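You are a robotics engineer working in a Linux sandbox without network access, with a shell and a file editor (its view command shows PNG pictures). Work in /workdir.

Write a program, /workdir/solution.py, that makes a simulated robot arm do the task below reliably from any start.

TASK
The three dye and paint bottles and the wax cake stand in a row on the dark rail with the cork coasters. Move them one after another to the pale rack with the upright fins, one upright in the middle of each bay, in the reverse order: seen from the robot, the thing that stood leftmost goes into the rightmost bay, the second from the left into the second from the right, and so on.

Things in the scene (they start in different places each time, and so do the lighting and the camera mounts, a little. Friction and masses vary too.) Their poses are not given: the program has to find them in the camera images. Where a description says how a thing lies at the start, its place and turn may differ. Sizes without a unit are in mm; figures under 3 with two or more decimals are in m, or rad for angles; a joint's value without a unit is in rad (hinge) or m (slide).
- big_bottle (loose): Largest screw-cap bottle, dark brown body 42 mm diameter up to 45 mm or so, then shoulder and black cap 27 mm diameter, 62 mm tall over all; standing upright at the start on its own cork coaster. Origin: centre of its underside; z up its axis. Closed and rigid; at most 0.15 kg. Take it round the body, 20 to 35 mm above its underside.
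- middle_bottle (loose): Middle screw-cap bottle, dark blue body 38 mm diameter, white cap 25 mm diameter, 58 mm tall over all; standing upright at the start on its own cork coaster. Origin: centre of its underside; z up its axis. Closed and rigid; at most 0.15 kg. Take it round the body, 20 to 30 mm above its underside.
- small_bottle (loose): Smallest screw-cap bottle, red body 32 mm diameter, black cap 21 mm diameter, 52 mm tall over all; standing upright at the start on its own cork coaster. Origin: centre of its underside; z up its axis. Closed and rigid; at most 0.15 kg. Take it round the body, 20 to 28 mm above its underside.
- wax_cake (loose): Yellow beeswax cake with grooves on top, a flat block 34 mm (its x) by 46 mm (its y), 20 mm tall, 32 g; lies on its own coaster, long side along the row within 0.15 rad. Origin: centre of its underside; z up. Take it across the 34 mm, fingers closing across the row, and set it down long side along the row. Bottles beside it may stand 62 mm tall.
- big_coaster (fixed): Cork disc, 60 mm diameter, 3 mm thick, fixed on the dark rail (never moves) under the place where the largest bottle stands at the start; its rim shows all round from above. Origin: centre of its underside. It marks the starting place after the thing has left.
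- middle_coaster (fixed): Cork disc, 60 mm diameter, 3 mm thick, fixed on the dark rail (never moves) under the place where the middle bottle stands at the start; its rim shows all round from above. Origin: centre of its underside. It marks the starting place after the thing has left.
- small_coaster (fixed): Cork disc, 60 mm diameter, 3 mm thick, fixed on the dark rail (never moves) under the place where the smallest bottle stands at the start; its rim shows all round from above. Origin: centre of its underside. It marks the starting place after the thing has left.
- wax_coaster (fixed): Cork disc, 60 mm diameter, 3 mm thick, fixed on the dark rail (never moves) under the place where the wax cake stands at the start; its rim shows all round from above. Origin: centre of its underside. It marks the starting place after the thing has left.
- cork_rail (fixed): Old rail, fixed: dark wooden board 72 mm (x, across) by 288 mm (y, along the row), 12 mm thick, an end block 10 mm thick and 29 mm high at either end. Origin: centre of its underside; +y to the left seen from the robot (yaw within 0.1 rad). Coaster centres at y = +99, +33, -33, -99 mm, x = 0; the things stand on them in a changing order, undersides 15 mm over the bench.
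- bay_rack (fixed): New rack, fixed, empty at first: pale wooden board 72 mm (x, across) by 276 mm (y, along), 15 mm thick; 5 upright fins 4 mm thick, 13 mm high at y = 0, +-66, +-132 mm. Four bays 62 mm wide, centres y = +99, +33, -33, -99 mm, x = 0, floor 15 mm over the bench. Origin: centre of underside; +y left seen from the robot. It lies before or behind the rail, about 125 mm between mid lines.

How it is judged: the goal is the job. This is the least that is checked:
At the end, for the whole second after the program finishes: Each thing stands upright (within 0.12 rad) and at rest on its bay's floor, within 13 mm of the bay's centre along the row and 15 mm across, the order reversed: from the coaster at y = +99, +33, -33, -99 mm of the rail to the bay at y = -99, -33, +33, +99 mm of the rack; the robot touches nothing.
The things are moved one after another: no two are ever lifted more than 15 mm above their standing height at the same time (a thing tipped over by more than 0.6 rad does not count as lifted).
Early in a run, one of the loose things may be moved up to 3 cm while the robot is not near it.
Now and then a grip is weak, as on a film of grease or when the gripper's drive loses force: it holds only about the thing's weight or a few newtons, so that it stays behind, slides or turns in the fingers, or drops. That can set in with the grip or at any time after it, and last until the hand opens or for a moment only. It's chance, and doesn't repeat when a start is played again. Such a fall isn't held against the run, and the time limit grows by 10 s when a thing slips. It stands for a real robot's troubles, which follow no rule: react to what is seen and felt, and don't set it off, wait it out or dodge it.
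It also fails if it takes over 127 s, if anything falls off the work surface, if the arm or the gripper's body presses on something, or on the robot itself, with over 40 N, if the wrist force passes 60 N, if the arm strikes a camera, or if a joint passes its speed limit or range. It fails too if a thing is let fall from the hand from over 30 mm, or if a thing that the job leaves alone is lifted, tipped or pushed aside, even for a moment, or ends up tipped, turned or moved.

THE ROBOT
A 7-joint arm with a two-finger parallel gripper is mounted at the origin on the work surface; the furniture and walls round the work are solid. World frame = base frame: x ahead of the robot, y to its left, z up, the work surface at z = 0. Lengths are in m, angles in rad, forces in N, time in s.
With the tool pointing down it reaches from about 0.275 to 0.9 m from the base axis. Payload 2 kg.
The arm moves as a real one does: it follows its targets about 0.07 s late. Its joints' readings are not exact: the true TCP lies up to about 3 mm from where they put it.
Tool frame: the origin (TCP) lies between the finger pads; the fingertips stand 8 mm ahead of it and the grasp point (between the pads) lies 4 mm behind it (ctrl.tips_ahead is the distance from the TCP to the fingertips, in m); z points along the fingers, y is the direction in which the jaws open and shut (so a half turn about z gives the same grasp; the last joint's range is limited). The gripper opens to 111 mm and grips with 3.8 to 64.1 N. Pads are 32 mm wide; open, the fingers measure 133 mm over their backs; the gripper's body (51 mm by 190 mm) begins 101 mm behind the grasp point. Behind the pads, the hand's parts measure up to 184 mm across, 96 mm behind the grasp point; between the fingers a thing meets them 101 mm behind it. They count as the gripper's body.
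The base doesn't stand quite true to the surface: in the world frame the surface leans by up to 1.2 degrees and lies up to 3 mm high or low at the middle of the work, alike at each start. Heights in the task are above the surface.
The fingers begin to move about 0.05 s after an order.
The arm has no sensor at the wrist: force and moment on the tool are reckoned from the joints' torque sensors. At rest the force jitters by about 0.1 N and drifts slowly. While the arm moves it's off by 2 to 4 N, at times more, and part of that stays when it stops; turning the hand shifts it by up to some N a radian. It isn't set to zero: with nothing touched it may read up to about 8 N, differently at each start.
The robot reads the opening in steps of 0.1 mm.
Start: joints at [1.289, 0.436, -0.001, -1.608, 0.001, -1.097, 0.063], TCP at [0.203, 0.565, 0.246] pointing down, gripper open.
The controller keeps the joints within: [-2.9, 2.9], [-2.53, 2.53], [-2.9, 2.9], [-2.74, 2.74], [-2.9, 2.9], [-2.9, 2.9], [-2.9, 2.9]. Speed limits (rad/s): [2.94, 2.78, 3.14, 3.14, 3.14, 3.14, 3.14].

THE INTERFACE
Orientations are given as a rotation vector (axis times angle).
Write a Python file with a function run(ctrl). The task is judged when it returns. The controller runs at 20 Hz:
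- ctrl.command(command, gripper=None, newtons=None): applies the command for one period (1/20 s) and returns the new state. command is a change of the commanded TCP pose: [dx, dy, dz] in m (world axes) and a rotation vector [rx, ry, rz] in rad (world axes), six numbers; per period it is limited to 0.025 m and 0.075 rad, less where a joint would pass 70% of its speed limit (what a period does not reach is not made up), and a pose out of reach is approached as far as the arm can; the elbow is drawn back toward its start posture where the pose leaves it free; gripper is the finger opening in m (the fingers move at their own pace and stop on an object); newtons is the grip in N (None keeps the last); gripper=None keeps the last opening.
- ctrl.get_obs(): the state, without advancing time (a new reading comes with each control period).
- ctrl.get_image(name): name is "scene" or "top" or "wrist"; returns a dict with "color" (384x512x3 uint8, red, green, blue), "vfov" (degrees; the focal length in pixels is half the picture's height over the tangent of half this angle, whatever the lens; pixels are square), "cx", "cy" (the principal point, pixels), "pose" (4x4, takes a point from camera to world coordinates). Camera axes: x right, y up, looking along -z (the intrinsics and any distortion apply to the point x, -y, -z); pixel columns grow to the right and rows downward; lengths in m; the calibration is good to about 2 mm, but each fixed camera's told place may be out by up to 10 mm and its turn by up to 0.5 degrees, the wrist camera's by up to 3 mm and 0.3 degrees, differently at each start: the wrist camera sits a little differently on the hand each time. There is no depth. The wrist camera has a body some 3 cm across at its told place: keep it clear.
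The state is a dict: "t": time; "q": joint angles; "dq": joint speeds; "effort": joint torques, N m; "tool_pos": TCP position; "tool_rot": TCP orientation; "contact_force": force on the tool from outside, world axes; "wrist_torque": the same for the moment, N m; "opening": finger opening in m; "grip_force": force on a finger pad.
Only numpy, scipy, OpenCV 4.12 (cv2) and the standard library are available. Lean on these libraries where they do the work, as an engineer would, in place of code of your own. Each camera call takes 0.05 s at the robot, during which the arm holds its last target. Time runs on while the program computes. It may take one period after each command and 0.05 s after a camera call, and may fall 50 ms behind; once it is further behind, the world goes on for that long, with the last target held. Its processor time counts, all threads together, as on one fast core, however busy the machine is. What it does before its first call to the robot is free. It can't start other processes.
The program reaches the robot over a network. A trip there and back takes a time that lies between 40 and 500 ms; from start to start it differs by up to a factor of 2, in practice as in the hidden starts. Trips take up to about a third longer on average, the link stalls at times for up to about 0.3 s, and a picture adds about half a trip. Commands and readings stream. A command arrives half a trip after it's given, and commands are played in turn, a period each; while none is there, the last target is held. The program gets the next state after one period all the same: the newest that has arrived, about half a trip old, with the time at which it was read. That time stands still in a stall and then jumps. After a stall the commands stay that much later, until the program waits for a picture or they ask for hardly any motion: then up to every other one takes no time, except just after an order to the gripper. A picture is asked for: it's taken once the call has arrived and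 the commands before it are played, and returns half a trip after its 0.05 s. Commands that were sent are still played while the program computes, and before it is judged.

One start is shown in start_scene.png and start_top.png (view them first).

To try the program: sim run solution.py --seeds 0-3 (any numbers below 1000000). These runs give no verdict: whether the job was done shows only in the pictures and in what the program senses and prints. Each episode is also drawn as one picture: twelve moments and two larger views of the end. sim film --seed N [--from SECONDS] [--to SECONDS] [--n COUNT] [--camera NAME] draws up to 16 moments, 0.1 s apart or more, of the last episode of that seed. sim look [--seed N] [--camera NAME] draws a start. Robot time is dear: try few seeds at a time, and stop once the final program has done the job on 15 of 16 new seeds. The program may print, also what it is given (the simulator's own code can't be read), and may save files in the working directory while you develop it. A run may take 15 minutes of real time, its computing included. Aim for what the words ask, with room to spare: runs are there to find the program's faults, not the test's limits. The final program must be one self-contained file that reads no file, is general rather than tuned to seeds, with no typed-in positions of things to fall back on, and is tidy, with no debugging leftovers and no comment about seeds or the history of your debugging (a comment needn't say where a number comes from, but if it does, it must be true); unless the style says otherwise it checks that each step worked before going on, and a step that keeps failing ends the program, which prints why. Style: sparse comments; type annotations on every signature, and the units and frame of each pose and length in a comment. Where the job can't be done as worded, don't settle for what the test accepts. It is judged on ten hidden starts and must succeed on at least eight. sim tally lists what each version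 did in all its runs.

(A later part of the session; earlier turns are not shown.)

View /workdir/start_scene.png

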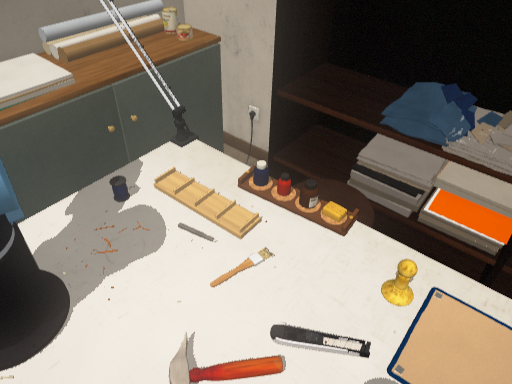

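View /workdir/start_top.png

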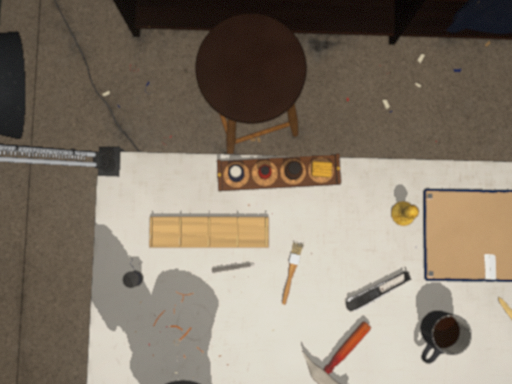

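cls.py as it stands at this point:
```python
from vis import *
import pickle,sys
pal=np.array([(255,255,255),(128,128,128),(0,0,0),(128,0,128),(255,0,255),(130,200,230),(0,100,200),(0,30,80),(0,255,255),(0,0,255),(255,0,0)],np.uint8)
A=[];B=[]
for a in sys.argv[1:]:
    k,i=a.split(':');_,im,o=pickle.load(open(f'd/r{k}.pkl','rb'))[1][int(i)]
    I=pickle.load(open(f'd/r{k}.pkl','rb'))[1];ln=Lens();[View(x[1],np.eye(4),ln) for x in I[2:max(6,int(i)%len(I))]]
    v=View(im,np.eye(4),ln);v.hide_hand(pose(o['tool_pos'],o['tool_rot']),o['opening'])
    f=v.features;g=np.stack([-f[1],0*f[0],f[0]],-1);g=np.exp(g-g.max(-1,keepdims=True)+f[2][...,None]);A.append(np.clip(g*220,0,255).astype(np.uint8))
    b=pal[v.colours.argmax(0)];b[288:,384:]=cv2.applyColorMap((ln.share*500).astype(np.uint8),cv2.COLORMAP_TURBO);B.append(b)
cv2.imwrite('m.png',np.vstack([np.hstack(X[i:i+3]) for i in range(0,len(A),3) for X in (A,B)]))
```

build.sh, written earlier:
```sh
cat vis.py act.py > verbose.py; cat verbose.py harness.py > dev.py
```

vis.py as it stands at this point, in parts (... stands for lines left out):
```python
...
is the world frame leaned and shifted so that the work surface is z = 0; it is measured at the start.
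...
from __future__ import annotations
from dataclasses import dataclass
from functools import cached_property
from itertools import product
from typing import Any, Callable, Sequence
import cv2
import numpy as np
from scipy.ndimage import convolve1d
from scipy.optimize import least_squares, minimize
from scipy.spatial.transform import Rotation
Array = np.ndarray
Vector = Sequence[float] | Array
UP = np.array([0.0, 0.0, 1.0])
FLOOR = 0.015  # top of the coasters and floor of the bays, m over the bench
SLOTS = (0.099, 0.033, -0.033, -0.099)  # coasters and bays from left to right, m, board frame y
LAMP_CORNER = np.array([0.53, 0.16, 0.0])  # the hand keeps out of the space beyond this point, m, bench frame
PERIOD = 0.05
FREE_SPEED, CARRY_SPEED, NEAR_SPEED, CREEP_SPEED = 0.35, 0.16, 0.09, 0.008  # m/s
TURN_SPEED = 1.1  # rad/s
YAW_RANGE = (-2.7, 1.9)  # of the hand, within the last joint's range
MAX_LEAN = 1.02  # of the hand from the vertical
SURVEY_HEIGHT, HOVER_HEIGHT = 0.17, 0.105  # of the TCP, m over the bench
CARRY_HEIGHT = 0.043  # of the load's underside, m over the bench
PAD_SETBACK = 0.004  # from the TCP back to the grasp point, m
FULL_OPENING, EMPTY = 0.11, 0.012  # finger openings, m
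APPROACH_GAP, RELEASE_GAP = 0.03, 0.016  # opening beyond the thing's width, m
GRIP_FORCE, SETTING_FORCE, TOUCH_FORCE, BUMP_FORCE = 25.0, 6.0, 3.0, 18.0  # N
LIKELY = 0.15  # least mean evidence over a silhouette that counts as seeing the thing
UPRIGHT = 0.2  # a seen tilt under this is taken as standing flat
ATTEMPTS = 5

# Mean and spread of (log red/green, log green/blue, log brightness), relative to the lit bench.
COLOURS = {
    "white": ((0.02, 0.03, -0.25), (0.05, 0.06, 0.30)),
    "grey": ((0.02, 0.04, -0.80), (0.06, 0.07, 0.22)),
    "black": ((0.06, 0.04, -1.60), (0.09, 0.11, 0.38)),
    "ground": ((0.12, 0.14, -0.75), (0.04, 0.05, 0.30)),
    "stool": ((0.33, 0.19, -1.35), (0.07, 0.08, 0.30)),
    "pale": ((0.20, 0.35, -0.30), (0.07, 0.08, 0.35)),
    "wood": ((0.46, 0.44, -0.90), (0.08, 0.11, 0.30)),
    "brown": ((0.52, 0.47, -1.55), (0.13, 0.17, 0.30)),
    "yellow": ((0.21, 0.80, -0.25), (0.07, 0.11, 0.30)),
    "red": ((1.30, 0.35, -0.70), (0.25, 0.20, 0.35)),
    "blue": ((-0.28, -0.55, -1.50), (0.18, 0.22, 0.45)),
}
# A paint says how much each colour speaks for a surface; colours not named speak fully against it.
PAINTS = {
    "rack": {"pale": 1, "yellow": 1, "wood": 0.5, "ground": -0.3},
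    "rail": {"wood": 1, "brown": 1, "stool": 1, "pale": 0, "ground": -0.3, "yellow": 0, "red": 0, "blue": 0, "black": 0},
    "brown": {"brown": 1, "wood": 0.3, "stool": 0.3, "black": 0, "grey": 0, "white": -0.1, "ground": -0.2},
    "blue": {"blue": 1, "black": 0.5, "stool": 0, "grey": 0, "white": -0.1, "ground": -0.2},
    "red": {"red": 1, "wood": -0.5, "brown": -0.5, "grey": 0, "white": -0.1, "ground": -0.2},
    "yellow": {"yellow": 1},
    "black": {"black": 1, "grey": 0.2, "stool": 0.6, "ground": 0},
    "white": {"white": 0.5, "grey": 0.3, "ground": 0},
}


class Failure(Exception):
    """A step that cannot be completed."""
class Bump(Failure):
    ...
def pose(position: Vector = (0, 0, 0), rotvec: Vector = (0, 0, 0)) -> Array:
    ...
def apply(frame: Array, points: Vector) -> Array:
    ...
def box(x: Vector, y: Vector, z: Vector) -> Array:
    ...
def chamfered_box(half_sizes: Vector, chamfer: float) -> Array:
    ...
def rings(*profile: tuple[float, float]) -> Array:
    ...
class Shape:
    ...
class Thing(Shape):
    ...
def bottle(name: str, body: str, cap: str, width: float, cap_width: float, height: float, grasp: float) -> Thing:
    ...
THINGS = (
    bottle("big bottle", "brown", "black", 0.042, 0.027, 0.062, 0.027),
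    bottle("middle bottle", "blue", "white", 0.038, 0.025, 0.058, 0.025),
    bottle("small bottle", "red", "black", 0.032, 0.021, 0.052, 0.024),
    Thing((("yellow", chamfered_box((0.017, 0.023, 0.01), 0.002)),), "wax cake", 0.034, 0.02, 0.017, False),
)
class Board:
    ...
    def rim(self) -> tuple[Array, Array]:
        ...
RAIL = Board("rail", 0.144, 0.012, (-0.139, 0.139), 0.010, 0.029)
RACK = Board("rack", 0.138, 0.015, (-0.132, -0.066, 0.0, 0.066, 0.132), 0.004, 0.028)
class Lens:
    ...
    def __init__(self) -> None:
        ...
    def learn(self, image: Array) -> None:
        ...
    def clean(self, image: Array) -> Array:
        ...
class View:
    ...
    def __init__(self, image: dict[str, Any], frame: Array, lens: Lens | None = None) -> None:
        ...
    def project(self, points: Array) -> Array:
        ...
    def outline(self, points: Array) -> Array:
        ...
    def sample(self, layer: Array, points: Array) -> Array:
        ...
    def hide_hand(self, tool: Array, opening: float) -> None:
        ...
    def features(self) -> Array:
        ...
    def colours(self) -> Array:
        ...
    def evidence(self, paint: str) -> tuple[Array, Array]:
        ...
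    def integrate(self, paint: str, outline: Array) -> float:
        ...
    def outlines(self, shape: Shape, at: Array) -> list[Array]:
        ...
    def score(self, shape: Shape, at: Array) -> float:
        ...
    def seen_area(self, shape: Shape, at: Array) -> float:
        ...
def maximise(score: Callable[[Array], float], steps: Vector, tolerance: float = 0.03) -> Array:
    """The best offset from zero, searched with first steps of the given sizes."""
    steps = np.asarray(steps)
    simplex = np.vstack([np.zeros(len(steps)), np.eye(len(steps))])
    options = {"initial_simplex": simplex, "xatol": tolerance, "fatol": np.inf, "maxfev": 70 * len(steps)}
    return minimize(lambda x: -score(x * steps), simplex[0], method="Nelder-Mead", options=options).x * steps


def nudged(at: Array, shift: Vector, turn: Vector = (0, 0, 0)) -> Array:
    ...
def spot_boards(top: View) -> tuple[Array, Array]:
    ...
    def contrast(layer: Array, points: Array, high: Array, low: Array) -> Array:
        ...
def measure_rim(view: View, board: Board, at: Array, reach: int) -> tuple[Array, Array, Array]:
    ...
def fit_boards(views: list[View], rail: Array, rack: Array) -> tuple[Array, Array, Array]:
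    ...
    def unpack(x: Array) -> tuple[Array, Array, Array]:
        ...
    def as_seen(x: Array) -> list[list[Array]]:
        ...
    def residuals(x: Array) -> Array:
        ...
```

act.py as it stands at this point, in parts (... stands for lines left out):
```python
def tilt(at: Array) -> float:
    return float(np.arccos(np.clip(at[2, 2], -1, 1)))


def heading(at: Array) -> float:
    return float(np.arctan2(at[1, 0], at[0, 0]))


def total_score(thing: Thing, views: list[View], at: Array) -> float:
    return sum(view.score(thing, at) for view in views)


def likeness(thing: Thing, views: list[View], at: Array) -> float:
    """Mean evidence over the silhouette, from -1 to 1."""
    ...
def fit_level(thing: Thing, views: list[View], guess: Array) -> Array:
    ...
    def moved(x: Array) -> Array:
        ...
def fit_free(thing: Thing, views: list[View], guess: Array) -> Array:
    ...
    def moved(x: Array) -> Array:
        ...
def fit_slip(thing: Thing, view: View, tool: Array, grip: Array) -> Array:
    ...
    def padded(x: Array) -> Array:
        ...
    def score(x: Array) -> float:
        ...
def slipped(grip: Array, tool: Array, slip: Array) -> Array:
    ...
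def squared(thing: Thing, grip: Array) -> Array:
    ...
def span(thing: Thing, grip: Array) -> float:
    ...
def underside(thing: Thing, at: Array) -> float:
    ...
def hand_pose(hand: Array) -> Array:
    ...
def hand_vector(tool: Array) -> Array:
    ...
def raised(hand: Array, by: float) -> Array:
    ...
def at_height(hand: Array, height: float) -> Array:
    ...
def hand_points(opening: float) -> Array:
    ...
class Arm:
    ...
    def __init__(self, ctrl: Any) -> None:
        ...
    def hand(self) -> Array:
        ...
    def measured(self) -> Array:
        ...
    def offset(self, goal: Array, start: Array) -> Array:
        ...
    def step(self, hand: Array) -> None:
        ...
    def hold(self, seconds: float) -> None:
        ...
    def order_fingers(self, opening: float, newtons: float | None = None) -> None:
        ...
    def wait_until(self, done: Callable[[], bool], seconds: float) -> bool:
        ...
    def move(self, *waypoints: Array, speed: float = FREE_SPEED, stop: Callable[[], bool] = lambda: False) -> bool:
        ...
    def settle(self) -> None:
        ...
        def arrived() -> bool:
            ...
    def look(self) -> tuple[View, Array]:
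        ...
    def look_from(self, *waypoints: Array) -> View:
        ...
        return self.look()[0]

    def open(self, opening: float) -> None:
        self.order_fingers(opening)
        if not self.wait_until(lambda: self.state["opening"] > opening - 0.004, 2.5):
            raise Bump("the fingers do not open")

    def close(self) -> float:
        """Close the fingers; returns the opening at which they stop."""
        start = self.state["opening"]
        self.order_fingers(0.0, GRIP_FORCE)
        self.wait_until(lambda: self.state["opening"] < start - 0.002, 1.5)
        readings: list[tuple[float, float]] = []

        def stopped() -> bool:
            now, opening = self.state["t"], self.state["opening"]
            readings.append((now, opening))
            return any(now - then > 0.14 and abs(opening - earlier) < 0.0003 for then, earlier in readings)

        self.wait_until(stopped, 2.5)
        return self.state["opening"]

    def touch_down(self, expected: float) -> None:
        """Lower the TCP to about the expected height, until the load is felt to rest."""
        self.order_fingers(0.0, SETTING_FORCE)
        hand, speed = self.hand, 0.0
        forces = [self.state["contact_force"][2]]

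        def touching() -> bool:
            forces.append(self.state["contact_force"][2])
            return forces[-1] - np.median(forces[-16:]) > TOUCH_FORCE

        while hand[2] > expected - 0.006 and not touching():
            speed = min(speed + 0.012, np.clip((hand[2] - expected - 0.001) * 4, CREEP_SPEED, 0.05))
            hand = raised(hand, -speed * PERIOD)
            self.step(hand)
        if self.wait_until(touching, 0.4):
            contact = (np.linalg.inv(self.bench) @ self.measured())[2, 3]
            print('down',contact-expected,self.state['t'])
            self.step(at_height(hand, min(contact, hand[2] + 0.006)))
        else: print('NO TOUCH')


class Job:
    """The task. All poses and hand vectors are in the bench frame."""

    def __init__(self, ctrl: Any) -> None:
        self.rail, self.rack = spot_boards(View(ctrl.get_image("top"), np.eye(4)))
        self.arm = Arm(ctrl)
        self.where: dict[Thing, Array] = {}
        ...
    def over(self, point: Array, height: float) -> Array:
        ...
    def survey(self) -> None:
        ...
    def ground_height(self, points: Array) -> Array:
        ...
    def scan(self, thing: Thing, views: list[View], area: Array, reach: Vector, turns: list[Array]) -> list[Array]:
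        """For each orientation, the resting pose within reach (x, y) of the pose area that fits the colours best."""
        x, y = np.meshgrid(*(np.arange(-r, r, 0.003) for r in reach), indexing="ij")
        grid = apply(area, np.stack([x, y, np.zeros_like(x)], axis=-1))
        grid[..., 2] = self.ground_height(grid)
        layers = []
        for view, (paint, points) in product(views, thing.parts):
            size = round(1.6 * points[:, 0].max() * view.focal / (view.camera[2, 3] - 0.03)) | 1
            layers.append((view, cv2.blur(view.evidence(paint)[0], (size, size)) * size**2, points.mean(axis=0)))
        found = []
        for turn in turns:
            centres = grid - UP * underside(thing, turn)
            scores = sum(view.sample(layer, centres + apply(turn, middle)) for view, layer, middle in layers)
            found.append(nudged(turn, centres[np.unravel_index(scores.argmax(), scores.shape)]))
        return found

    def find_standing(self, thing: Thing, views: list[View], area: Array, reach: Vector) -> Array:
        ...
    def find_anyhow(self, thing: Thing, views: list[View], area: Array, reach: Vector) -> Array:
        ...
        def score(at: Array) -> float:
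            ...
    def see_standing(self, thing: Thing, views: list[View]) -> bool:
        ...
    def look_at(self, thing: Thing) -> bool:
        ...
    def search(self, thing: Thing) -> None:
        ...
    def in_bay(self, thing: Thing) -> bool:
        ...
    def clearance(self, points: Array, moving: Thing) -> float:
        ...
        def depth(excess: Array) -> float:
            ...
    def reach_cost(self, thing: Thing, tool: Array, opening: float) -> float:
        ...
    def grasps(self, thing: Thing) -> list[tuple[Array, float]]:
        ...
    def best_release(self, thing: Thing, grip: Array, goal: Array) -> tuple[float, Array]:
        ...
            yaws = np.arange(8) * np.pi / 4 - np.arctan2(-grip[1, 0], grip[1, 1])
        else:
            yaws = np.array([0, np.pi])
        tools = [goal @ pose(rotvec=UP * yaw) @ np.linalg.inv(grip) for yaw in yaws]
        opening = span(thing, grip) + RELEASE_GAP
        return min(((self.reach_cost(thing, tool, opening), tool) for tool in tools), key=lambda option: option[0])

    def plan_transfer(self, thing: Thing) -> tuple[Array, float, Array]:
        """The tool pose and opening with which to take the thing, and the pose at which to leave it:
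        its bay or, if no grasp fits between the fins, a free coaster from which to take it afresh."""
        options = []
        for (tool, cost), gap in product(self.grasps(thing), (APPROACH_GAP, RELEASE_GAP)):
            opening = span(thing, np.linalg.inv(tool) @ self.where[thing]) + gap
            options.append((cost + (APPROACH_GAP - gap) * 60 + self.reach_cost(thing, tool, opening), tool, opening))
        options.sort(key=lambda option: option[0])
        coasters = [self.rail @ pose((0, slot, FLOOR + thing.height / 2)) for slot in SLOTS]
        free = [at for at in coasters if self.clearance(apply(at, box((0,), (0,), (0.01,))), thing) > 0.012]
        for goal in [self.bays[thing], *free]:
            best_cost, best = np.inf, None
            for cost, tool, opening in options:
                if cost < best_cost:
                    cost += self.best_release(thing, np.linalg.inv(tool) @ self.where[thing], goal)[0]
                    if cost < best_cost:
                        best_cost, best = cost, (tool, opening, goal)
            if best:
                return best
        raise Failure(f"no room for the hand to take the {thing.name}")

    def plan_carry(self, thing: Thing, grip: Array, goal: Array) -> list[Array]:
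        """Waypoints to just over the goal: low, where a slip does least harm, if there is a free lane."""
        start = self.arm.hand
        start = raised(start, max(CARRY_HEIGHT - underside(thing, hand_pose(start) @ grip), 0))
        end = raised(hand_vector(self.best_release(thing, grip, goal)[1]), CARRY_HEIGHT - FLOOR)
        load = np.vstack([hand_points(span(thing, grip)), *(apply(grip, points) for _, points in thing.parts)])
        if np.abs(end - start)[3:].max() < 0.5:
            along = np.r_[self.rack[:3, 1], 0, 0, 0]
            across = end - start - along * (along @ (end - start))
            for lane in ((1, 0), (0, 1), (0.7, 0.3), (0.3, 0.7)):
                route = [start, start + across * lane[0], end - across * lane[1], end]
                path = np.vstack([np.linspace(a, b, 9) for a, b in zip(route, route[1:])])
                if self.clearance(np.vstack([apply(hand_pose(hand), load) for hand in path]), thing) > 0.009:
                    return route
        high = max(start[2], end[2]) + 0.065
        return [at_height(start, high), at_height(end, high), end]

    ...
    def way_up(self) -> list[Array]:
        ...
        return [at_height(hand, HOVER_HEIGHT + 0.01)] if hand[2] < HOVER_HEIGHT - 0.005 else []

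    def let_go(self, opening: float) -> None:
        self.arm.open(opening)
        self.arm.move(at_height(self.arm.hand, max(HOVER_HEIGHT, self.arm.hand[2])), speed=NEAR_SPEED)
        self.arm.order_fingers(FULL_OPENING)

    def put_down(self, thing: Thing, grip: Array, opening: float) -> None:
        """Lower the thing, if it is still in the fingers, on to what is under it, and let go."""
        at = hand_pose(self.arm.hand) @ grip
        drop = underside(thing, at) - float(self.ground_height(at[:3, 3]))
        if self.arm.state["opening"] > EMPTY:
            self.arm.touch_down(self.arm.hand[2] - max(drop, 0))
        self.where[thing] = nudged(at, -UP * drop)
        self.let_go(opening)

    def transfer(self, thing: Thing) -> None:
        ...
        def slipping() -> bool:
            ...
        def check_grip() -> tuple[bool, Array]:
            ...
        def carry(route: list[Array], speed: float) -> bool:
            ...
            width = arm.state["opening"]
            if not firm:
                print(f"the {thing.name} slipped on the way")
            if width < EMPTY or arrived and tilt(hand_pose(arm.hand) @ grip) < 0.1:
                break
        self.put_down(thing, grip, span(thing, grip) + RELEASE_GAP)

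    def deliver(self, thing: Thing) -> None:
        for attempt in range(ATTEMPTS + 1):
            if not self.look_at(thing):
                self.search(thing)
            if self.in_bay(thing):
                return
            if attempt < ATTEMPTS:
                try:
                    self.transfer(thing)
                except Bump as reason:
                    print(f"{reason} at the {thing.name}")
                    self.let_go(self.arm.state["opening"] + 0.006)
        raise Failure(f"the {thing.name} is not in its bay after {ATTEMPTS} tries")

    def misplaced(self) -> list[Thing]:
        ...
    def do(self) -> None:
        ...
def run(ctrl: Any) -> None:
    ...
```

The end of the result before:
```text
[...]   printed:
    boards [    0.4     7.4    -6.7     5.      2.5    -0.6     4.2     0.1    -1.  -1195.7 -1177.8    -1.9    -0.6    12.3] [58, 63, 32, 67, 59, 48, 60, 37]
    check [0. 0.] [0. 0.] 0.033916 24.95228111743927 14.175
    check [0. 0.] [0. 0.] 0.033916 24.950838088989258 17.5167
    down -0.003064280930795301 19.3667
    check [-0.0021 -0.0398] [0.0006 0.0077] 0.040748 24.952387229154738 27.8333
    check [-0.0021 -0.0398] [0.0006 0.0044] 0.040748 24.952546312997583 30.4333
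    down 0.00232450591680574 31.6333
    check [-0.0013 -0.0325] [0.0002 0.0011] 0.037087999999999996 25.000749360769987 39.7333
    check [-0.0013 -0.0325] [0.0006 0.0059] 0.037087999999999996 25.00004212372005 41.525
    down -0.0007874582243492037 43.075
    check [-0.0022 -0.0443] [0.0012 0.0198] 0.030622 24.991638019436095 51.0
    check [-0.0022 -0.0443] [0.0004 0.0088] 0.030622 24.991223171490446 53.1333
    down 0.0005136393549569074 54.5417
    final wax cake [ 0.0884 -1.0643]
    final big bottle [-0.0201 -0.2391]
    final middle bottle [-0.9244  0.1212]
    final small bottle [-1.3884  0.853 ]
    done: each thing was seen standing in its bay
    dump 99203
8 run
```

```bash
cd /workdir; grep -A8 'seed 20: ' o | cut -c1-150; grep look o | awk '{print $(NF-1)}' | sort -n | head -12 | xargs; python3 - <<'E'
import pickle,numpy as np
np.set_printoptions(precision=1,suppress=True,linewidth=250)
for k,t0,t1 in ((76001,25.2,28.6),(15913,26,29.5)):
    log,ims=pickle.load(open(f'd/r{k}.pkl','rb'))
    print(np.array([[x[3]['t'],x[3]['grip_force'],x[3]['opening']*1000,x[3]['tool_pos'][2]*1000,x[3]['contact_force'][2]] for x in log if t0<x[3]['t']<t1]).T)
    print([(i,round(m[2]['t'],1)) for i,m in enumerate(ims)])
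E
python3 cls.py 72074:6 72074:7 72074:9 15913:-9 15913:-10 76001:24
```

View /workdir/m.png

```text
seed 20: ran (23.56 s, 2.11 s of it while the program computed)
  peaks (forces smoothed over 0.04 s; joint_speed as a share of its limit): {'wrist_N': 3.42, 'joint_speed': 0.32}
  printed:
    boards [    2.3    13.4     6.6     3.6    12.1     7.1     5.     10.2     1.2 -1378.8 -1041.5    -0.3    -0.1    10.9] [28, 65, 38, 60, 63, 10, 
    look small bottle [-0.9627 -1.9168  0.    ] [ 0.0146 -0.0156] 0.14675175782622055 10.0167
    search small bottle [ 0.566  -0.2631  0.0517] [-0.0036  0.3905  0.9206] 0.09574468131573441 13.4667
    search small bottle [  5.0403  -3.3903 -17.9169] [ 0.6177 -0.7327 -0.2855] 7.078588067459616e-05 21.5667
    stopped: the small bottle is lost from view
    dump 72074
0.14675175782622055 0.26444970526450556 0.2952989358541926 0.3094565490272916 0.35024659490518734 0.3675475105832007 0.38459385417292163 0.4150801049663904 0.44240085191369055 0.4646602973741544 0.46984446456761686 0.4730207424241999
[[25.2 25.3 25.3 25.4 25.4 25.5 25.5 25.6 25.6 25.7 25.7 25.8 25.8 25.9 26.2 26.3 26.3 26.4 26.4 26.5 26.5 26.6 26.6 26.7 26.7 26.8 26.9 26.9 26.9 27.  27.  27.4 27.5 27.5 27.6 27.6 27.6 27.7 27.8 27.8 27.9 27.9 27.9 28.  28.1 28.1 28.1 28.2 28.3
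  28.3 28.4 28.4 28.4 28.5 28.6 28.6]
 [ 0.   0.   0.   0.   0.   0.   0.   0.   0.   0.  25.  25.  25.  25.   7.7  7.7  7.7  7.7  7.7  7.7  7.7  7.7  7.7  7.7  7.7  7.7  7.7  7.7  8.   7.3  7.4  7.8  7.8  7.7  6.8  6.8  7.1  8.1  3.2  2.3  2.1  2.1  2.   0.   0.   0.   0.   0.   0.
   0.   0.   0.   0.   0.   0.   0. ]
 [62.  62.  62.  62.  62.  62.  62.  59.9 48.3 37.5 30.7 30.7 30.7 30.7 31.  31.  31.  31.  31.  31.  31.  31.  31.  30.9 30.6 30.4 29.9 29.  22.8 20.6 20.4 20.6 20.6 20.6 20.6 20.6 20.6 20.6 21.5 22.3 23.3 24.3 24.6 27.4 37.8 46.5 57.3 60.6 61.5
  61.7 62.  62.  62.  62.  62.  62. ]
 [43.8 40.8 38.9 37.7 37.3 37.3 37.3 37.3 37.4 37.5 37.7 37.7 37.8 37.8 37.9 37.9 37.9 37.9 37.9 37.9 38.4 39.4 41.2 44.1 47.9 53.  57.3 60.1 64.7 66.5 67.5 66.6 66.5 66.5 66.5 66.5 66.5 66.3 65.9 65.5 64.8 64.1 63.9 64.7 65.3 65.5 65.8 65.8 65.9
  65.9 66.  66.1 66.2 66.3 66.7 67.4]
 [-1.7 -2.3 -2.3 -2.3 -2.1 -1.9 -1.9 -2.  -1.9 -1.9 -2.7 -2.8 -2.8 -2.9 -2.6 -2.6 -2.6 -2.5 -2.6 -2.8 -3.2 -3.6 -3.6 -3.6 -3.8 -2.7 -3.1 -1.2  6.   2.5 -2.   3.9  4.3  4.   3.8  3.8  6.4 13.2  1.7  0.6  0.4  0.5 -0.1 -2.1 -2.3 -2.3 -2.3 -2.3 -2.4
  -2.3 -2.2 -2.2 -2.  -2.1 -2.6 -2.9]]
[(0, 0.2), (1, 0.7), (2, 4.2), (3, 5.6), (4, 6.9), (5, 8.1), (6, 9.8), (7, 12.7), (8, 13.8), (9, 17.2), (10, 21.8), (11, 23.3), (12, 26.2), (13, 27.3), (14, 30.1), (15, 33.0), (16, 34.1), (17, 36.7), (18, 41.1), (19, 42.5), (20, 45.4), (21, 46.5), (22, 48.2), (23, 52.4), (24, 53.8), (25, 56.6), (26, 57.9), (27, 60.2), (28, 64.4), (29, 65.4), (30, 67.2)]
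[[26.  26.1 26.1 26.2 26.2 26.3 26.3 26.4 26.4 26.5 26.5 26.6 26.6 26.7 26.7 26.8 26.8 26.9 26.9 27.  27.  27.1 27.1 27.2 27.2 27.3 27.7 27.7 27.8 27.8 27.9 27.9 28.  28.  28.1 28.1 28.2 28.2 28.3 28.3 28.4 28.7 28.8 28.8 28.9 28.9 29.  29.  29.1
  29.1 29.2 29.2 29.3 29.3 29.4 29.4 29.5]
 [ 0.   0.   0.   0.   0.   0.   0.   0.   0.   0.   0.   0.   0.   0.   0.   0.   0.   0.   0.   0.   0.   0.  24.7 25.  25.  25.   1.   1.   1.   1.   1.   1.   1.   1.   1.   1.   1.   0.   0.   0.   0.   0.   0.   0.   0.   0.   0.   0.   0.
   0.   0.   0.   0.   0.   0.   0.   0. ]
 [64.  64.  64.  64.  64.  64.  64.  64.  64.  64.  64.  64.  64.  64.  64.  64.  64.  64.  64.  63.6 56.  43.9 33.9 33.9 33.9 33.9 34.  34.  34.  34.  34.  34.  34.  34.  34.  34.  34.  32.8 14.4  5.   2.1  0.5  0.5  0.5  0.5  3.8 14.2 27.3 41.2
  52.9 60.8 62.8 63.6 63.8 63.9 63.9 64. ]
 [89.2 84.  79.9 74.6 71.1 66.3 62.8 57.8 53.3 48.9 44.6 41.3 37.5 35.5 34.1 33.6 33.6 33.7 33.8 34.  34.1 34.2 34.2 34.2 34.2 34.2 34.2 34.2 34.2 34.2 34.2 34.2 34.5 35.3 36.7 39.3 42.9 47.4 52.1 56.5 59.4 62.2 62.  62.  62.  62.  62.  62.  62.
  62.  62.  62.  61.9 61.9 61.9 61.9 61.9]
 [ 5.2  4.9  4.7  5.2  4.9  4.7  4.8  5.   4.9  4.9  4.8  5.1  5.6  5.4  5.5  5.5  5.4  5.3  5.3  5.2  5.1  5.2  5.9  5.7  6.2  6.8  5.1  5.2  5.1  5.2  5.   4.9  4.8  4.8  4.6  3.9  4.4  4.8  4.9  4.9  5.2  4.7  4.9  5.   5.1  5.   4.9  5.   4.9
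   4.9  4.9  5.   5.1  5.1  5.   4.9  5.1]]
[(0, 0.2), (1, 0.8), (2, 4.2), (3, 5.7), (4, 7.3), (5, 8.7), (6, 10.3), (7, 13.2), (8, 14.4), (9, 18.2), (10, 22.9), (11, 24.6), (12, 27.6), (13, 28.7), (14, 31.3), (15, 34.2), (16, 35.4), (17, 38.4), (18, 42.8), (19, 44.3), (20, 47.2), (21, 48.4), (22, 50.7), (23, 54.9), (24, 56.2), (25, 59.1), (26, 60.3), (27, 64.7), (28, 67.5), (29, 68.7), (30, 70.4), (31, 73.8), (32, 74.9), (33, 76.2)]
```

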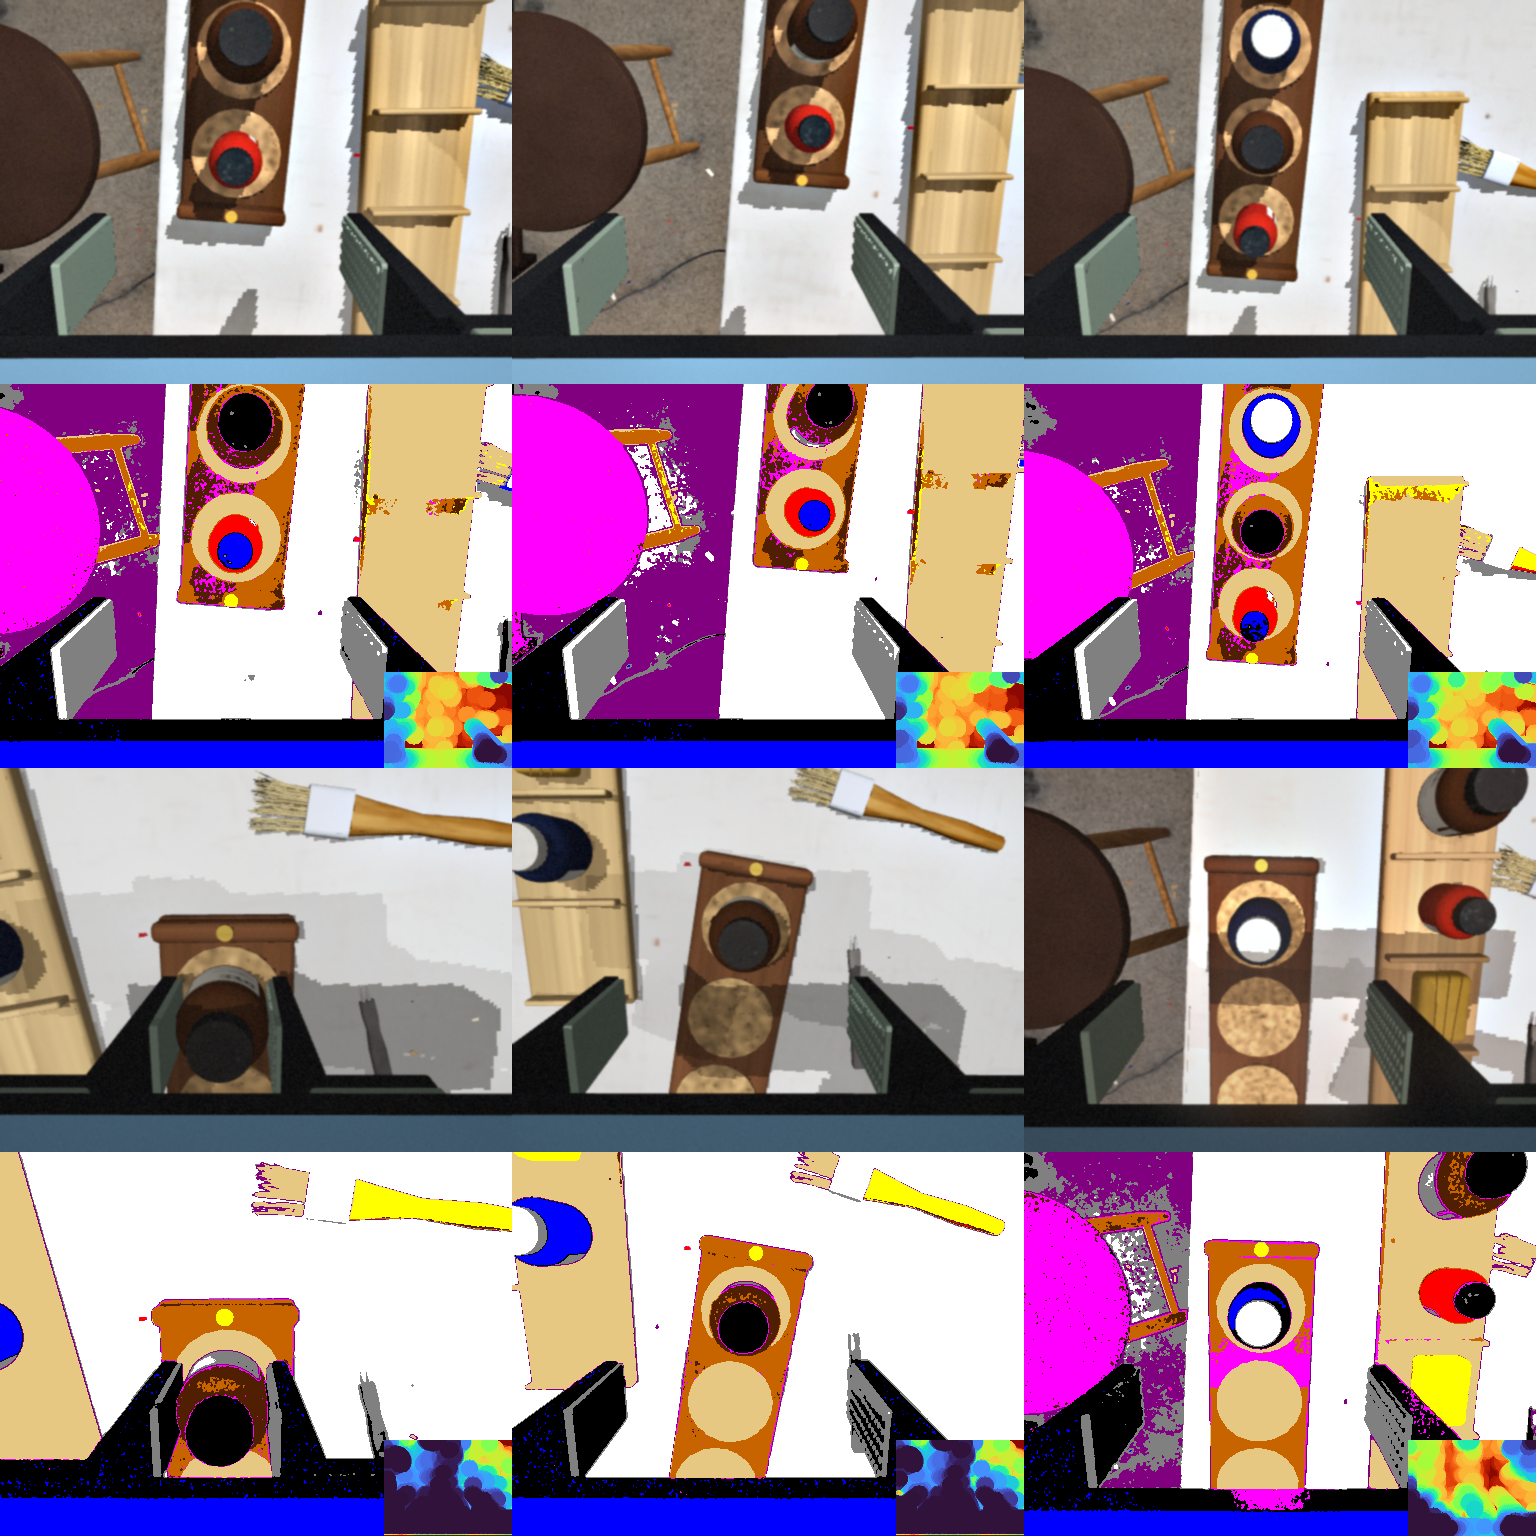

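```bash
cd /workdir; python3 - <<'E'
s=open('vis.py').read()
s=s.replace('"stool": 0.6, "ground": 0}','"stool": 0.4, "blue": 0.6, "ground": 0}').replace('"wood": 0.3, "stool": 0.3,','"wood": 0.3, "stool": 0.2,')
s=s.replace("25.0, 6.0, 3.0, 18.0","16.0, 7.0, 3.5, 14.0")
s=s.replace('''    return minimize(lambda x: -score(x * steps), simplex[0], method="Nelder-Mead", options=options).x * steps''','''    bounds = [(-6, 6)] * len(steps)
    return minimize(lambda x: -score(x * steps), simplex[0], method="Nelder-Mead", bounds=bounds, options=options).x * steps''')
open('vis.py','w').write(s)
s=open('act.py').read()
s=s.replace('''        self.order_fingers(0.0, SETTING_FORCE)
''','''        for newtons in np.linspace(GRIP_FORCE, SETTING_FORCE, 5)[1:]:  # a light grip yields on contact
            self.order_fingers(0.0, newtons)
''')
s=s.replace('''        coasters = [self.rail @ pose((0, slot, FLOOR + thing.height / 2)) for slot in SLOTS]
        free = [at for at in coasters if self.clearance(apply(at, box((0,), (0,), (0.01,))), thing) > 0.012]
        for goal in [self.bays[thing], *free]:''','''        for goal in [self.bays[thing], *self.free_seats(thing, self.rail)]:''')
s=s.replace('''    def plan_transfer''','''    def free_seats(self, thing: Thing, *boards: Array) -> list[Array]:
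        """The thing's poses on the coasters or in the bays that no other thing is near."""
        seats = [board @ pose((0, slot, FLOOR + thing.height / 2)) for board in boards for slot in SLOTS]
        others = [at for other, at in self.where.items() if other is not thing]
        return [seat for seat in seats if all(distance(seat, at) > 0.055 for at in others)]

    def plan_transfer''')
s=s.replace('''def total_score''','''def distance(first: Array, second: Array) -> float:
    """Between two poses, seen from above."""
    return float(np.linalg.norm(first[:2, 3] - second[:2, 3]))


def total_score''',1)
s=s.replace('''            scores = sum(view.sample(layer, centres + apply(turn, middle)) for view, layer, middle in layers)
''','''            scores = sum(view.sample(layer, centres + apply(turn, middle)) for view, layer, middle in layers)
            scores[grid[..., 0] > max(self.rail[0, 3], self.rack[0, 3]) + 0.065] = -np.inf  # off the bench
''')
i=s.index('    def put_down');j=s.index('    def deliver')
s=s[:i]+'''    def hang(self, load: Load) -> float:
        """Height of the load over the surface under it."""
        at = load.pose()
        return underside(load.thing, at) - float(self.ground_height(at[:3, 3]))

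    def put_down(self, load: Load) -> None:
        """Lower the thing, if it is still in the fingers, on to what is under it, and let go."""
        hang = self.hang(load)
        self.where[load.thing] = nudged(load.pose(), -UP * hang)
        if load.present():
            self.arm.touch_down(self.arm.hand[2] - max(hang, 0))
        self.let_go(span(load.thing, load.grip) + RELEASE_GAP)

    def carry(self, load: Load, goal: Array) -> None:
        """Bring the load over the goal or, if the grip fails, as near to a safe place as it allows."""
        thing = load.thing
        for _ in range(4):
            rise = CARRY_HEIGHT - underside(thing, load.pose())
            if rise > 0.005 and not all(load.move([raised(self.arm.hand, rise)], NEAR_SPEED)):
                print(f"the {thing.name} did not come up with the hand")
                return
            route=self.plan_carry(thing, load.grip, goal)
            print('route',len(route),route[1],route[-1])
            arrived, firm = load.move(route, CARRY_SPEED)
            if not (arrived and firm):
                print(f"the {thing.name} slipped on the way")
            upright = tilt(load.pose()) < 0.12
            if not load.present() or upright and (arrived or load.weak() and self.hang(load) < 0.005):
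                return
            if load.weak():
                goal = min(self.free_seats(thing, self.rail, self.rack), key=lambda seat: distance(seat, load.pose()), default=goal)

    def transfer(self, thing: Thing) -> None:
        """One try at taking a thing to its bay. Leaves the hand empty and self.where at the best guess."""
        tool, opening, goal = self.plan_transfer(thing)
        grasp = hand_vector(tool)
        self.arm.order_fingers(opening)
        self.arm.move(at_height(grasp, HOVER_HEIGHT), speed=NEAR_SPEED * 2)
        self.arm.move(grasp, speed=NEAR_SPEED)
        self.arm.settle()
        self.arm.close()
        load = Load(self.arm, thing, self.where[thing])
        print('grip',grasp,load.width,load.force,load.seen[:3,3],self.arm.state['t'])
        if load.weak() or abs(load.width - span(thing, load.grip)) > 0.005:
            print(f"no firm grip on the {thing.name}")
            self.let_go(opening)
        else:
            self.carry(load, goal)
            self.put_down(load)

'''+s[j:]
s=s.replace('''class Job:''','''class Load:
    """A thing in the closed fingers, watched through their opening and force and by the wrist camera."""

    def __init__(self, arm: Arm, thing: Thing, at: Array) -> None:
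        """at: the thing's pose in the bench frame before the fingers closed."""
        self.arm, self.thing = arm, thing
        view, tool = arm.look()
        self.seen = np.linalg.inv(tool) @ fit_level(thing, [view], at)  # tool frame, as the camera has it
        self.grip = squared(thing, self.seen)  # tool frame
        self.width, self.force = arm.state["opening"], arm.state["grip_force"]

    def pose(self) -> Array:
        """The thing's pose in the bench frame."""
        return hand_pose(self.arm.hand) @ self.grip

    def present(self) -> bool:
        return self.arm.state["opening"] > EMPTY

    def weak(self) -> bool:
        return self.arm.state["grip_force"] < 0.7 * GRIP_FORCE

    def loosened(self) -> bool:
        return abs(self.arm.state["opening"] - self.width) > 0.003 or self.arm.state["grip_force"] < 0.7 * self.force

    def move(self, route: list[Array], speed: float) -> tuple[bool, bool]:
        """Whether the hand got to the end of the route, and whether the thing kept its place in it."""
        try:
            arrived = self.arm.move(*route, speed=speed, stop=self.loosened)
        except Bump as reason:
            print(f"{reason} with the {self.thing.name}")
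            arrived = False
        self.arm.hold(0.1)
        view, tool = self.arm.look()
        if not self.present():
            return arrived, False
        slip = fit_slip(self.thing, view, tool, self.seen)
        print('check',slip,self.arm.state['opening'],self.arm.state['grip_force'],self.arm.state['t'])
        shifted = slip[0] > 0.005 or abs(slip[1]) > 0.15
        firm = not shifted and not self.loosened()
        if shifted:
            self.seen = slipped(self.seen, tool, slip)
            self.grip = squared(self.thing, self.seen)
        self.width, self.force = self.arm.state["opening"], self.arm.state["grip_force"]
        return arrived, firm


class Job:''')
s=s.replace('''    def close(self) -> float:
        """Close the fingers; returns the opening at which they stop."""''','''    def close(self) -> None:
        """Close the fingers and wait until they stop."""''').replace('''        self.wait_until(stopped, 2.5)
        return self.state["opening"]
''','''        self.wait_until(stopped, 2.5)
''')
s=s.replace('''        start = raised(start, max(CARRY_HEIGHT - underside(thing, hand_pose(start) @ grip), 0))
''','')
open('act.py','w').write(s)
E
cat > inject.py <<'E'


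class _Drop:
    """dev only: loosens the fingers during some carries"""
    def __init__(s,c):
        s.c=c;s.tips_ahead=c.tips_ahead;s.closed=False;s.n=0;s.left=0;s.rng=np.random.default_rng();s.moved=0;s.at=9;s.o=c.get_obs();s.skip=False;s.count=0
    def get_obs(s): return s.c.get_obs()
    def get_image(s,n): return s.c.get_image(n)
    def command(s,cmd,gripper=None,newtons=None):
        if gripper==0 and not s.closed:
            s.closed=True;s.moved=0;s.at=9 if s.skip or s.count>=3 else s.rng.uniform(.02,.17);s.skip=False
        elif gripper: s.closed=False;s.left=0
        if s.closed:
            s.moved+=np.linalg.norm(cmd[:2])
            if s.moved>s.at:
                s.at=9;s.skip=True;s.count+=1;s.left=int(s.rng.choice([3,6,6]));gripper=s.o['opening']+.002;print('INJECT',s.left,s.o['t'])
            elif s.left:
                s.left-=1
                if not s.left: gripper=0.0
        s.o=s.c.command(cmd,gripper=gripper,newtons=newtons);return s.o
_run2=run
def run(ctrl): _run2(_Drop(ctrl))
E
echo 'cat dev.py inject.py > devdrop.py' >> build.sh; sh build.sh; sim run devdrop.py --seeds 20,30,31,32 > o; grep -v -e '^    route' -e picture o | cut -c1-170
```

```text
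seed 20: ran (97.07 s, 2.58 s of it while the program computed)
  peaks (forces smoothed over 0.04 s; joint_speed as a share of its limit): {'wrist_N': 15.04, 'joint_speed': 0.62}
  printed:
    boards [    2.3    12.8     5.7     3.6    12.      7.1     5.     10.2     1.4 -1375.4 -1038.4    -0.3     0.     10.9] [28, 65, 37, 60, 63, 10, 63, 48]
    look small bottle [-0.8318 -1.9694  0.    ] [ 0.0216 -0.0124] 0.6533445620934618 10.1917
    grip [ 0.5676 -0.1871  0.035  -1.5637  0.      0.    ] 0.030866 15.953597669677038 [ 0.0004  0.0014 -0.006 ] 13.0583
    check [-0.0013 -0.0287] 0.030866 15.953423830233078 14.2083
    INJECT 6 15.3667
    the small bottle slipped on the way
    look small bottle [ -3.4403 -14.2291   0.    ] [-0.8999 -0.1224] -0.11940983379018984 18.3667
    search small bottle [ 0.4498 -0.273   0.0306] [ 0.1046 -0.9595  0.2616] 0.6503544467650612 21.675
    grip [ 0.4497 -0.2722  0.0339 -1.4622  0.3062 -0.    ] 0.030866 15.986812942719553 [0.0017 0.0006 0.0029] 25.0917
    check [-0.0005 -0.0327] 0.030866 15.987031620461494 26.3083
    check [ 0.0009 -0.0256] 0.030866 15.987492095591733 29.15
    down -0.0041503175000409676 31.3
    look small bottle [-1.1712  2.3294  0.    ] [ 0.0333 -0.0093] 0.6919337933548545 35.2417
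    look big bottle [-0.2041 -1.0053  0.    ] [ 0.0247 -0.015 ] 0.5075934897416962 36.775
    grip [ 0.568  -0.2534  0.038  -1.5637  0.      0.    ] 0.041114 15.929392130796138 [ 0.001   0.0016 -0.0081] 39.65
    check [-0.0028 -0.0431] 0.041114 15.930104102420488 40.8
    INJECT 3 41.3667
    check [ 0.0216 -0.3201] 0.03233 11.963150093863533 42.0083
    the big bottle slipped on the way
    check [0.0146 0.3313] 0.03233 11.955921360931825 43.275
    the big bottle did not come up with the hand
    NO TOUCH
    look big bottle [-1.6673 -2.3558 -0.2359] [ 0.0183 -0.0113] 0.6430096928504057 47.825
    grip [ 0.5433 -0.1936  0.038  -1.5637  0.      0.    ] 0.041114 15.901252419544107 [ 0.0006  0.0017 -0.0081] 50.65
    check [-0.0005 -0.022 ] 0.041114 15.901727313321317 51.7917
    check [-0.0027 -0.0489] 0.041114 15.901663296317565 53.35
    down -0.0015253914943049174 55.1583
    look big bottle [-0.975   0.5848 -0.    ] [ 0.0283 -0.0087] 0.6780963171312618 57.7583
    look middle bottle [-0.997  -1.4128  0.    ] [ 0.0348 -0.0156] 0.5764678236013329 59.2583
    grip [ 0.5682 -0.3196  0.036  -1.5637  0.      0.    ] 0.036844 15.918127476211339 [ 0.0007  0.0016 -0.0081] 62.1167
    check [-0.0025 -0.0369] 0.036844 15.917682399281148 63.275
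    INJECT 6 64.4833
    check [0.0668 0.5046] 0.024644 12.327571135210746 65.1333
    the middle bottle slipped on the way
    check [0.032  0.1041] 0.024644 12.166963255876908 66.7917
    the middle bottle did not come up with the hand
    NO TOUCH
    look middle bottle [39.9022 15.2692 -5.6555] [ 0.0538 -0.0592] 0.18672706234182224 70.9083
    grip [ 0.5873 -0.118   0.021  -1.5637  0.      0.    ] 0.000488 0.0 [-0.0041 -0.0009 -0.008 ] 74.1833
    no firm grip on the middle bottle
    look middle bottle [6.0974 2.1364 0.    ] [-0.023   0.0445] 0.20227276409482275 77.0917
    grip [ 0.5934 -0.1159  0.021  -1.5637  0.      0.    ] 0.000488 0.0 [-0.0049  0.0052 -0.008 ] 80.3083
    no firm grip on the middle bottle
    look middle bottle [-1.9575  1.8813  0.    ] [-0.0214  0.0447] 0.20144931929522278 83.1833
    grip [ 0.5914 -0.114   0.021  -1.5637  0.      0.    ] 0.000488 0.0 [-0.01   -0.0018 -0.008 ] 86.4083
    no firm grip on the middle bottle
    look middle bottle [-0.4404  0.0628  0.    ] [-0.0011 -0.0063] 0.2030166638412812 89.2583
    grip [ 0.591  -0.1139  0.021  -1.5637  0.      0.    ] 0.000488 0.0 [-0.007   0.0084 -0.008 ] 92.4833
    no firm grip on the middle bottle
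    look middle bottle [ 5.1177 -0.1587  0.    ] [-0.0426  0.0094] 0.20262732543243409 95.5667
    stopped: the middle bottle is not in its bay after 5 tries
    dump 72074
seed 30: ran (68.71 s, 1.47 s of it while the program computed)
  peaks (forces smoothed over 0.04 s; joint_speed as a share of its limit): {'wrist_N': 21.23, 'joint_speed': 0.39}
  printed:
    boards [    0.6    12.3   -40.2    10.5     6.5     6.4    10.8     6.6     9.8 -1137.1 -1257.2    -0.8     0.5     5.1] [43, 65, 38, 65, 61, 34, 64, 20]
    look middle bottle [1.4731 0.7362 0.    ] [0.0236 0.0251] 0.6035388647254202 9.975
    grip [ 0.4455 -0.0568  0.036  -1.5444  0.      0.    ] 0.036966 15.969557846401585 [-0.0002  0.0002 -0.008 ] 12.8417
    check [-0.0061 -0.0633] 0.036966 15.967964364535874 14.0
    INJECT 6 14.8833
    check [-0.018   0.0007] 0.025131999999999998 12.298377918923507 15.6333
    the middle bottle slipped on the way
    check [-0.018   0.0173] 0.020862 15.403717160224915 16.8
    the middle bottle slipped on the way
    check [-0.0177 -0.3028] 0.020862 15.4111859947443 17.9083
    the middle bottle slipped on the way
    the middle bottle slipped on the way
    look middle bottle [-59.3431 -59.1086 -15.    ] [0.1125 0.1155] 0.20052044252650544 30.8167
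    grip [ 0.5123 -0.2682  0.021   0.0264  0.     -0.    ] 0.000488 0.0 [-0.0041 -0.0031 -0.0078] 35.4417
    no firm grip on the middle bottle
    look middle bottle [-8.4874 16.6165  0.    ] [ 0.0844 -0.0562] 0.19023977665842604 40.0083
    grip [ 0.5038 -0.2516  0.021   0.0264  0.     -0.    ] 0.000488 0.0 [-0.001  -0.0033 -0.0079] 44.5833
    no firm grip on the middle bottle
    look middle bottle [2.5367 9.357  0.    ] [0.0094 0.0112] 0.19262527175385283 49.175
    grip [ 0.5063 -0.2423  0.021   0.0264  0.     -0.    ] 0.000488 0.0 [-0.0061 -0.0027 -0.008 ] 53.85
    no firm grip on the middle bottle
    look middle bottle [-1.6313 16.852   0.    ] [0.1385 0.0502] 0.1860532657565349 58.2417
    grip [ 0.5047 -0.2254  0.021   0.0264  0.     -0.    ] 0.000488 0.0 [-0.0001 -0.0039 -0.008 ] 62.9333
    no firm grip on the middle bottle
    look middle bottle [ 6.7621 15.3423  0.    ] [0.1062 0.0225] 0.18429390333152265 67.25
    stopped: the middle bottle is not in its bay after 5 tries
    dump 70425
seed 31: ran (80.13 s, 2.23 s of it while the program computed)
  peaks (forces smoothed over 0.04 s; joint_speed as a share of its limit): {'wrist_N': 22.54, 'joint_speed': 0.65}
  printed:
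    boards [    0.5    19.4     3.1   -12.5    -2.      0.3   -13.2    -4.8     1.6 -1231.3 -1011.7    -0.3     0.      5. ] [47, 58, 43, 64, 65, 36, 61, 41]
    look wax cake [-0.1425 -1.2452  0.    ] [0. 0.] 0.8938651098680834 11.1917
    grip [ 0.5574 -0.1845  0.032  -1.5155  0.      0.    ] 0.033916 15.930017530918121 [0.0011 0.0038 0.007 ] 14.4083
    check [0. 0.] 0.033916 15.929344296455383 15.6583
    INJECT 6 16.3583
    the wax cake slipped on the way
    look wax cake [ 7.2903 20.0678 -0.    ] [0. 0.] 0.870000430907639 19.8417
    grip [ 0.4572 -0.1894  0.032  -1.6353  0.      0.    ] 0.034038 15.888487994670868 [-0.0005  0.0041  0.007 ] 22.7917
    check [0.0024 0.    ] 0.034038 15.888715982437134 24.0333
    check [0.0024 0.    ] 0.034038 15.888957381248474 25.9
    down -1.1587160164604204e-05 27.5917
    look wax cake [-3.4659  0.0511  0.    ] [0. 0.] 0.8892505368583201 30.4417
    look small bottle [ 0.0132 -0.5726  0.    ] [ 0.0311 -0.0155] 0.6935330879246789 32.0917
    grip [ 0.5572 -0.2502  0.035  -1.5704  0.      0.    ] 0.030866 15.999893290281761 [ 0.001   0.004  -0.0061] 35.2167
    check [-0.001  -0.0225] 0.030866 15.99967077781912 36.4833
    check [-0.0013 -0.0274] 0.030866 15.999702962581068 38.2333
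    down -0.001317851703604711 40.0833
    look small bottle [-3.4345  0.6546 -0.    ] [ 0.0388 -0.0159] 0.6814203459267767 42.8833
    look middle bottle [-0.3754 -0.5488  0.    ] [ 0.0146 -0.0024] 0.6177187427921159 44.4583
    grip [ 0.557  -0.3167  0.036  -1.5704  0.      0.    ] 0.036478 15.98718797788024 [ 0.0009  0.0043 -0.0081] 47.5917
    check [ 0.0006 -0.0009] 0.036478 16.003462965600193 48.85
    INJECT 3 49.6
    check [0.0584 0.0852] 0.0305 12.69666942044637 50.4333
    the middle bottle slipped on the way
    check [-0.0044  0.0269] 0.0305 12.692882684077631 52.05
    check [-0.0029  0.0247] 0.0305 12.695015606241213 53.7667
    NO TOUCH
    look middle bottle [-51.3383  31.9422 -15.    ] [-0.6595  0.426 ] 0.2449832449484158 58.5167
    search middle bottle [ 0.3864 -0.1668  0.0198] [-0.5261  0.8457  0.0896] 0.6729708811595454 62.6083
    grip [ 0.3856 -0.1655  0.0301 -1.0143 -0.4811 -0.    ] 0.034038 15.731405659239499 [-0.0016  0.0024  0.0109] 66.7
    check [-0.0045 -0.2182] 0.034038 15.257397836521704 68.1
    the middle bottle did not come up with the hand
    down -0.0032135527126301994 70.4583
    look middle bottle [-7.9216 19.1914  2.0968] [-0.7989 -0.0077] 0.4073070735947602 74.1
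    search middle bottle [ 0.3914 -0.1817  0.0167] [ 0.3496 -0.8963  0.2727] 0.6974243570380432 78.1167
    stopped: no room for the hand to take the middle bottle
    dump 85724
seed 32: stopped at 16.02 s: the force at the wrist passed 60 N (16.02 s, 0.77 s of it while the program computed)
  peaks (forces smoothed over 0.04 s; joint_speed as a share of its limit): {'wrist_N': 60.6, 'joint_speed': 0.31}
  printed:
    boards [    2.2    10.9     2.9     1.3   -16.     12.      1.4   -16.7     3.5 -1295.5 -1409.1    -0.9     1.6     0.5] [47, 58, 47, 68, 67, 51, 57, 47]
    look middle bottle [-0.0076 -1.1074  0.    ] [ 0.0218 -0.008 ] 0.6146124491743805 9.6333
    grip [ 0.5676 -0.0423  0.036  -1.5988  0.      0.    ] 0.037087999999999996 16.00051598623395 [-0.0004  0.0009 -0.0081] 12.3583
    check [-0.0041  0.0039] 0.037087999999999996 16.00055566057563 13.475
    INJECT 3 13.8167
    check [0.0118 0.3071] 0.024522 17.072181873616046 14.3833
    the middle bottle slipped on the way
    the hand ran into something with the middle bottle
    check [0. 0.] 0.024522 30.56094989849953 15.4917
    the middle bottle did not come up with the hand
    dump 28769
4 run
```

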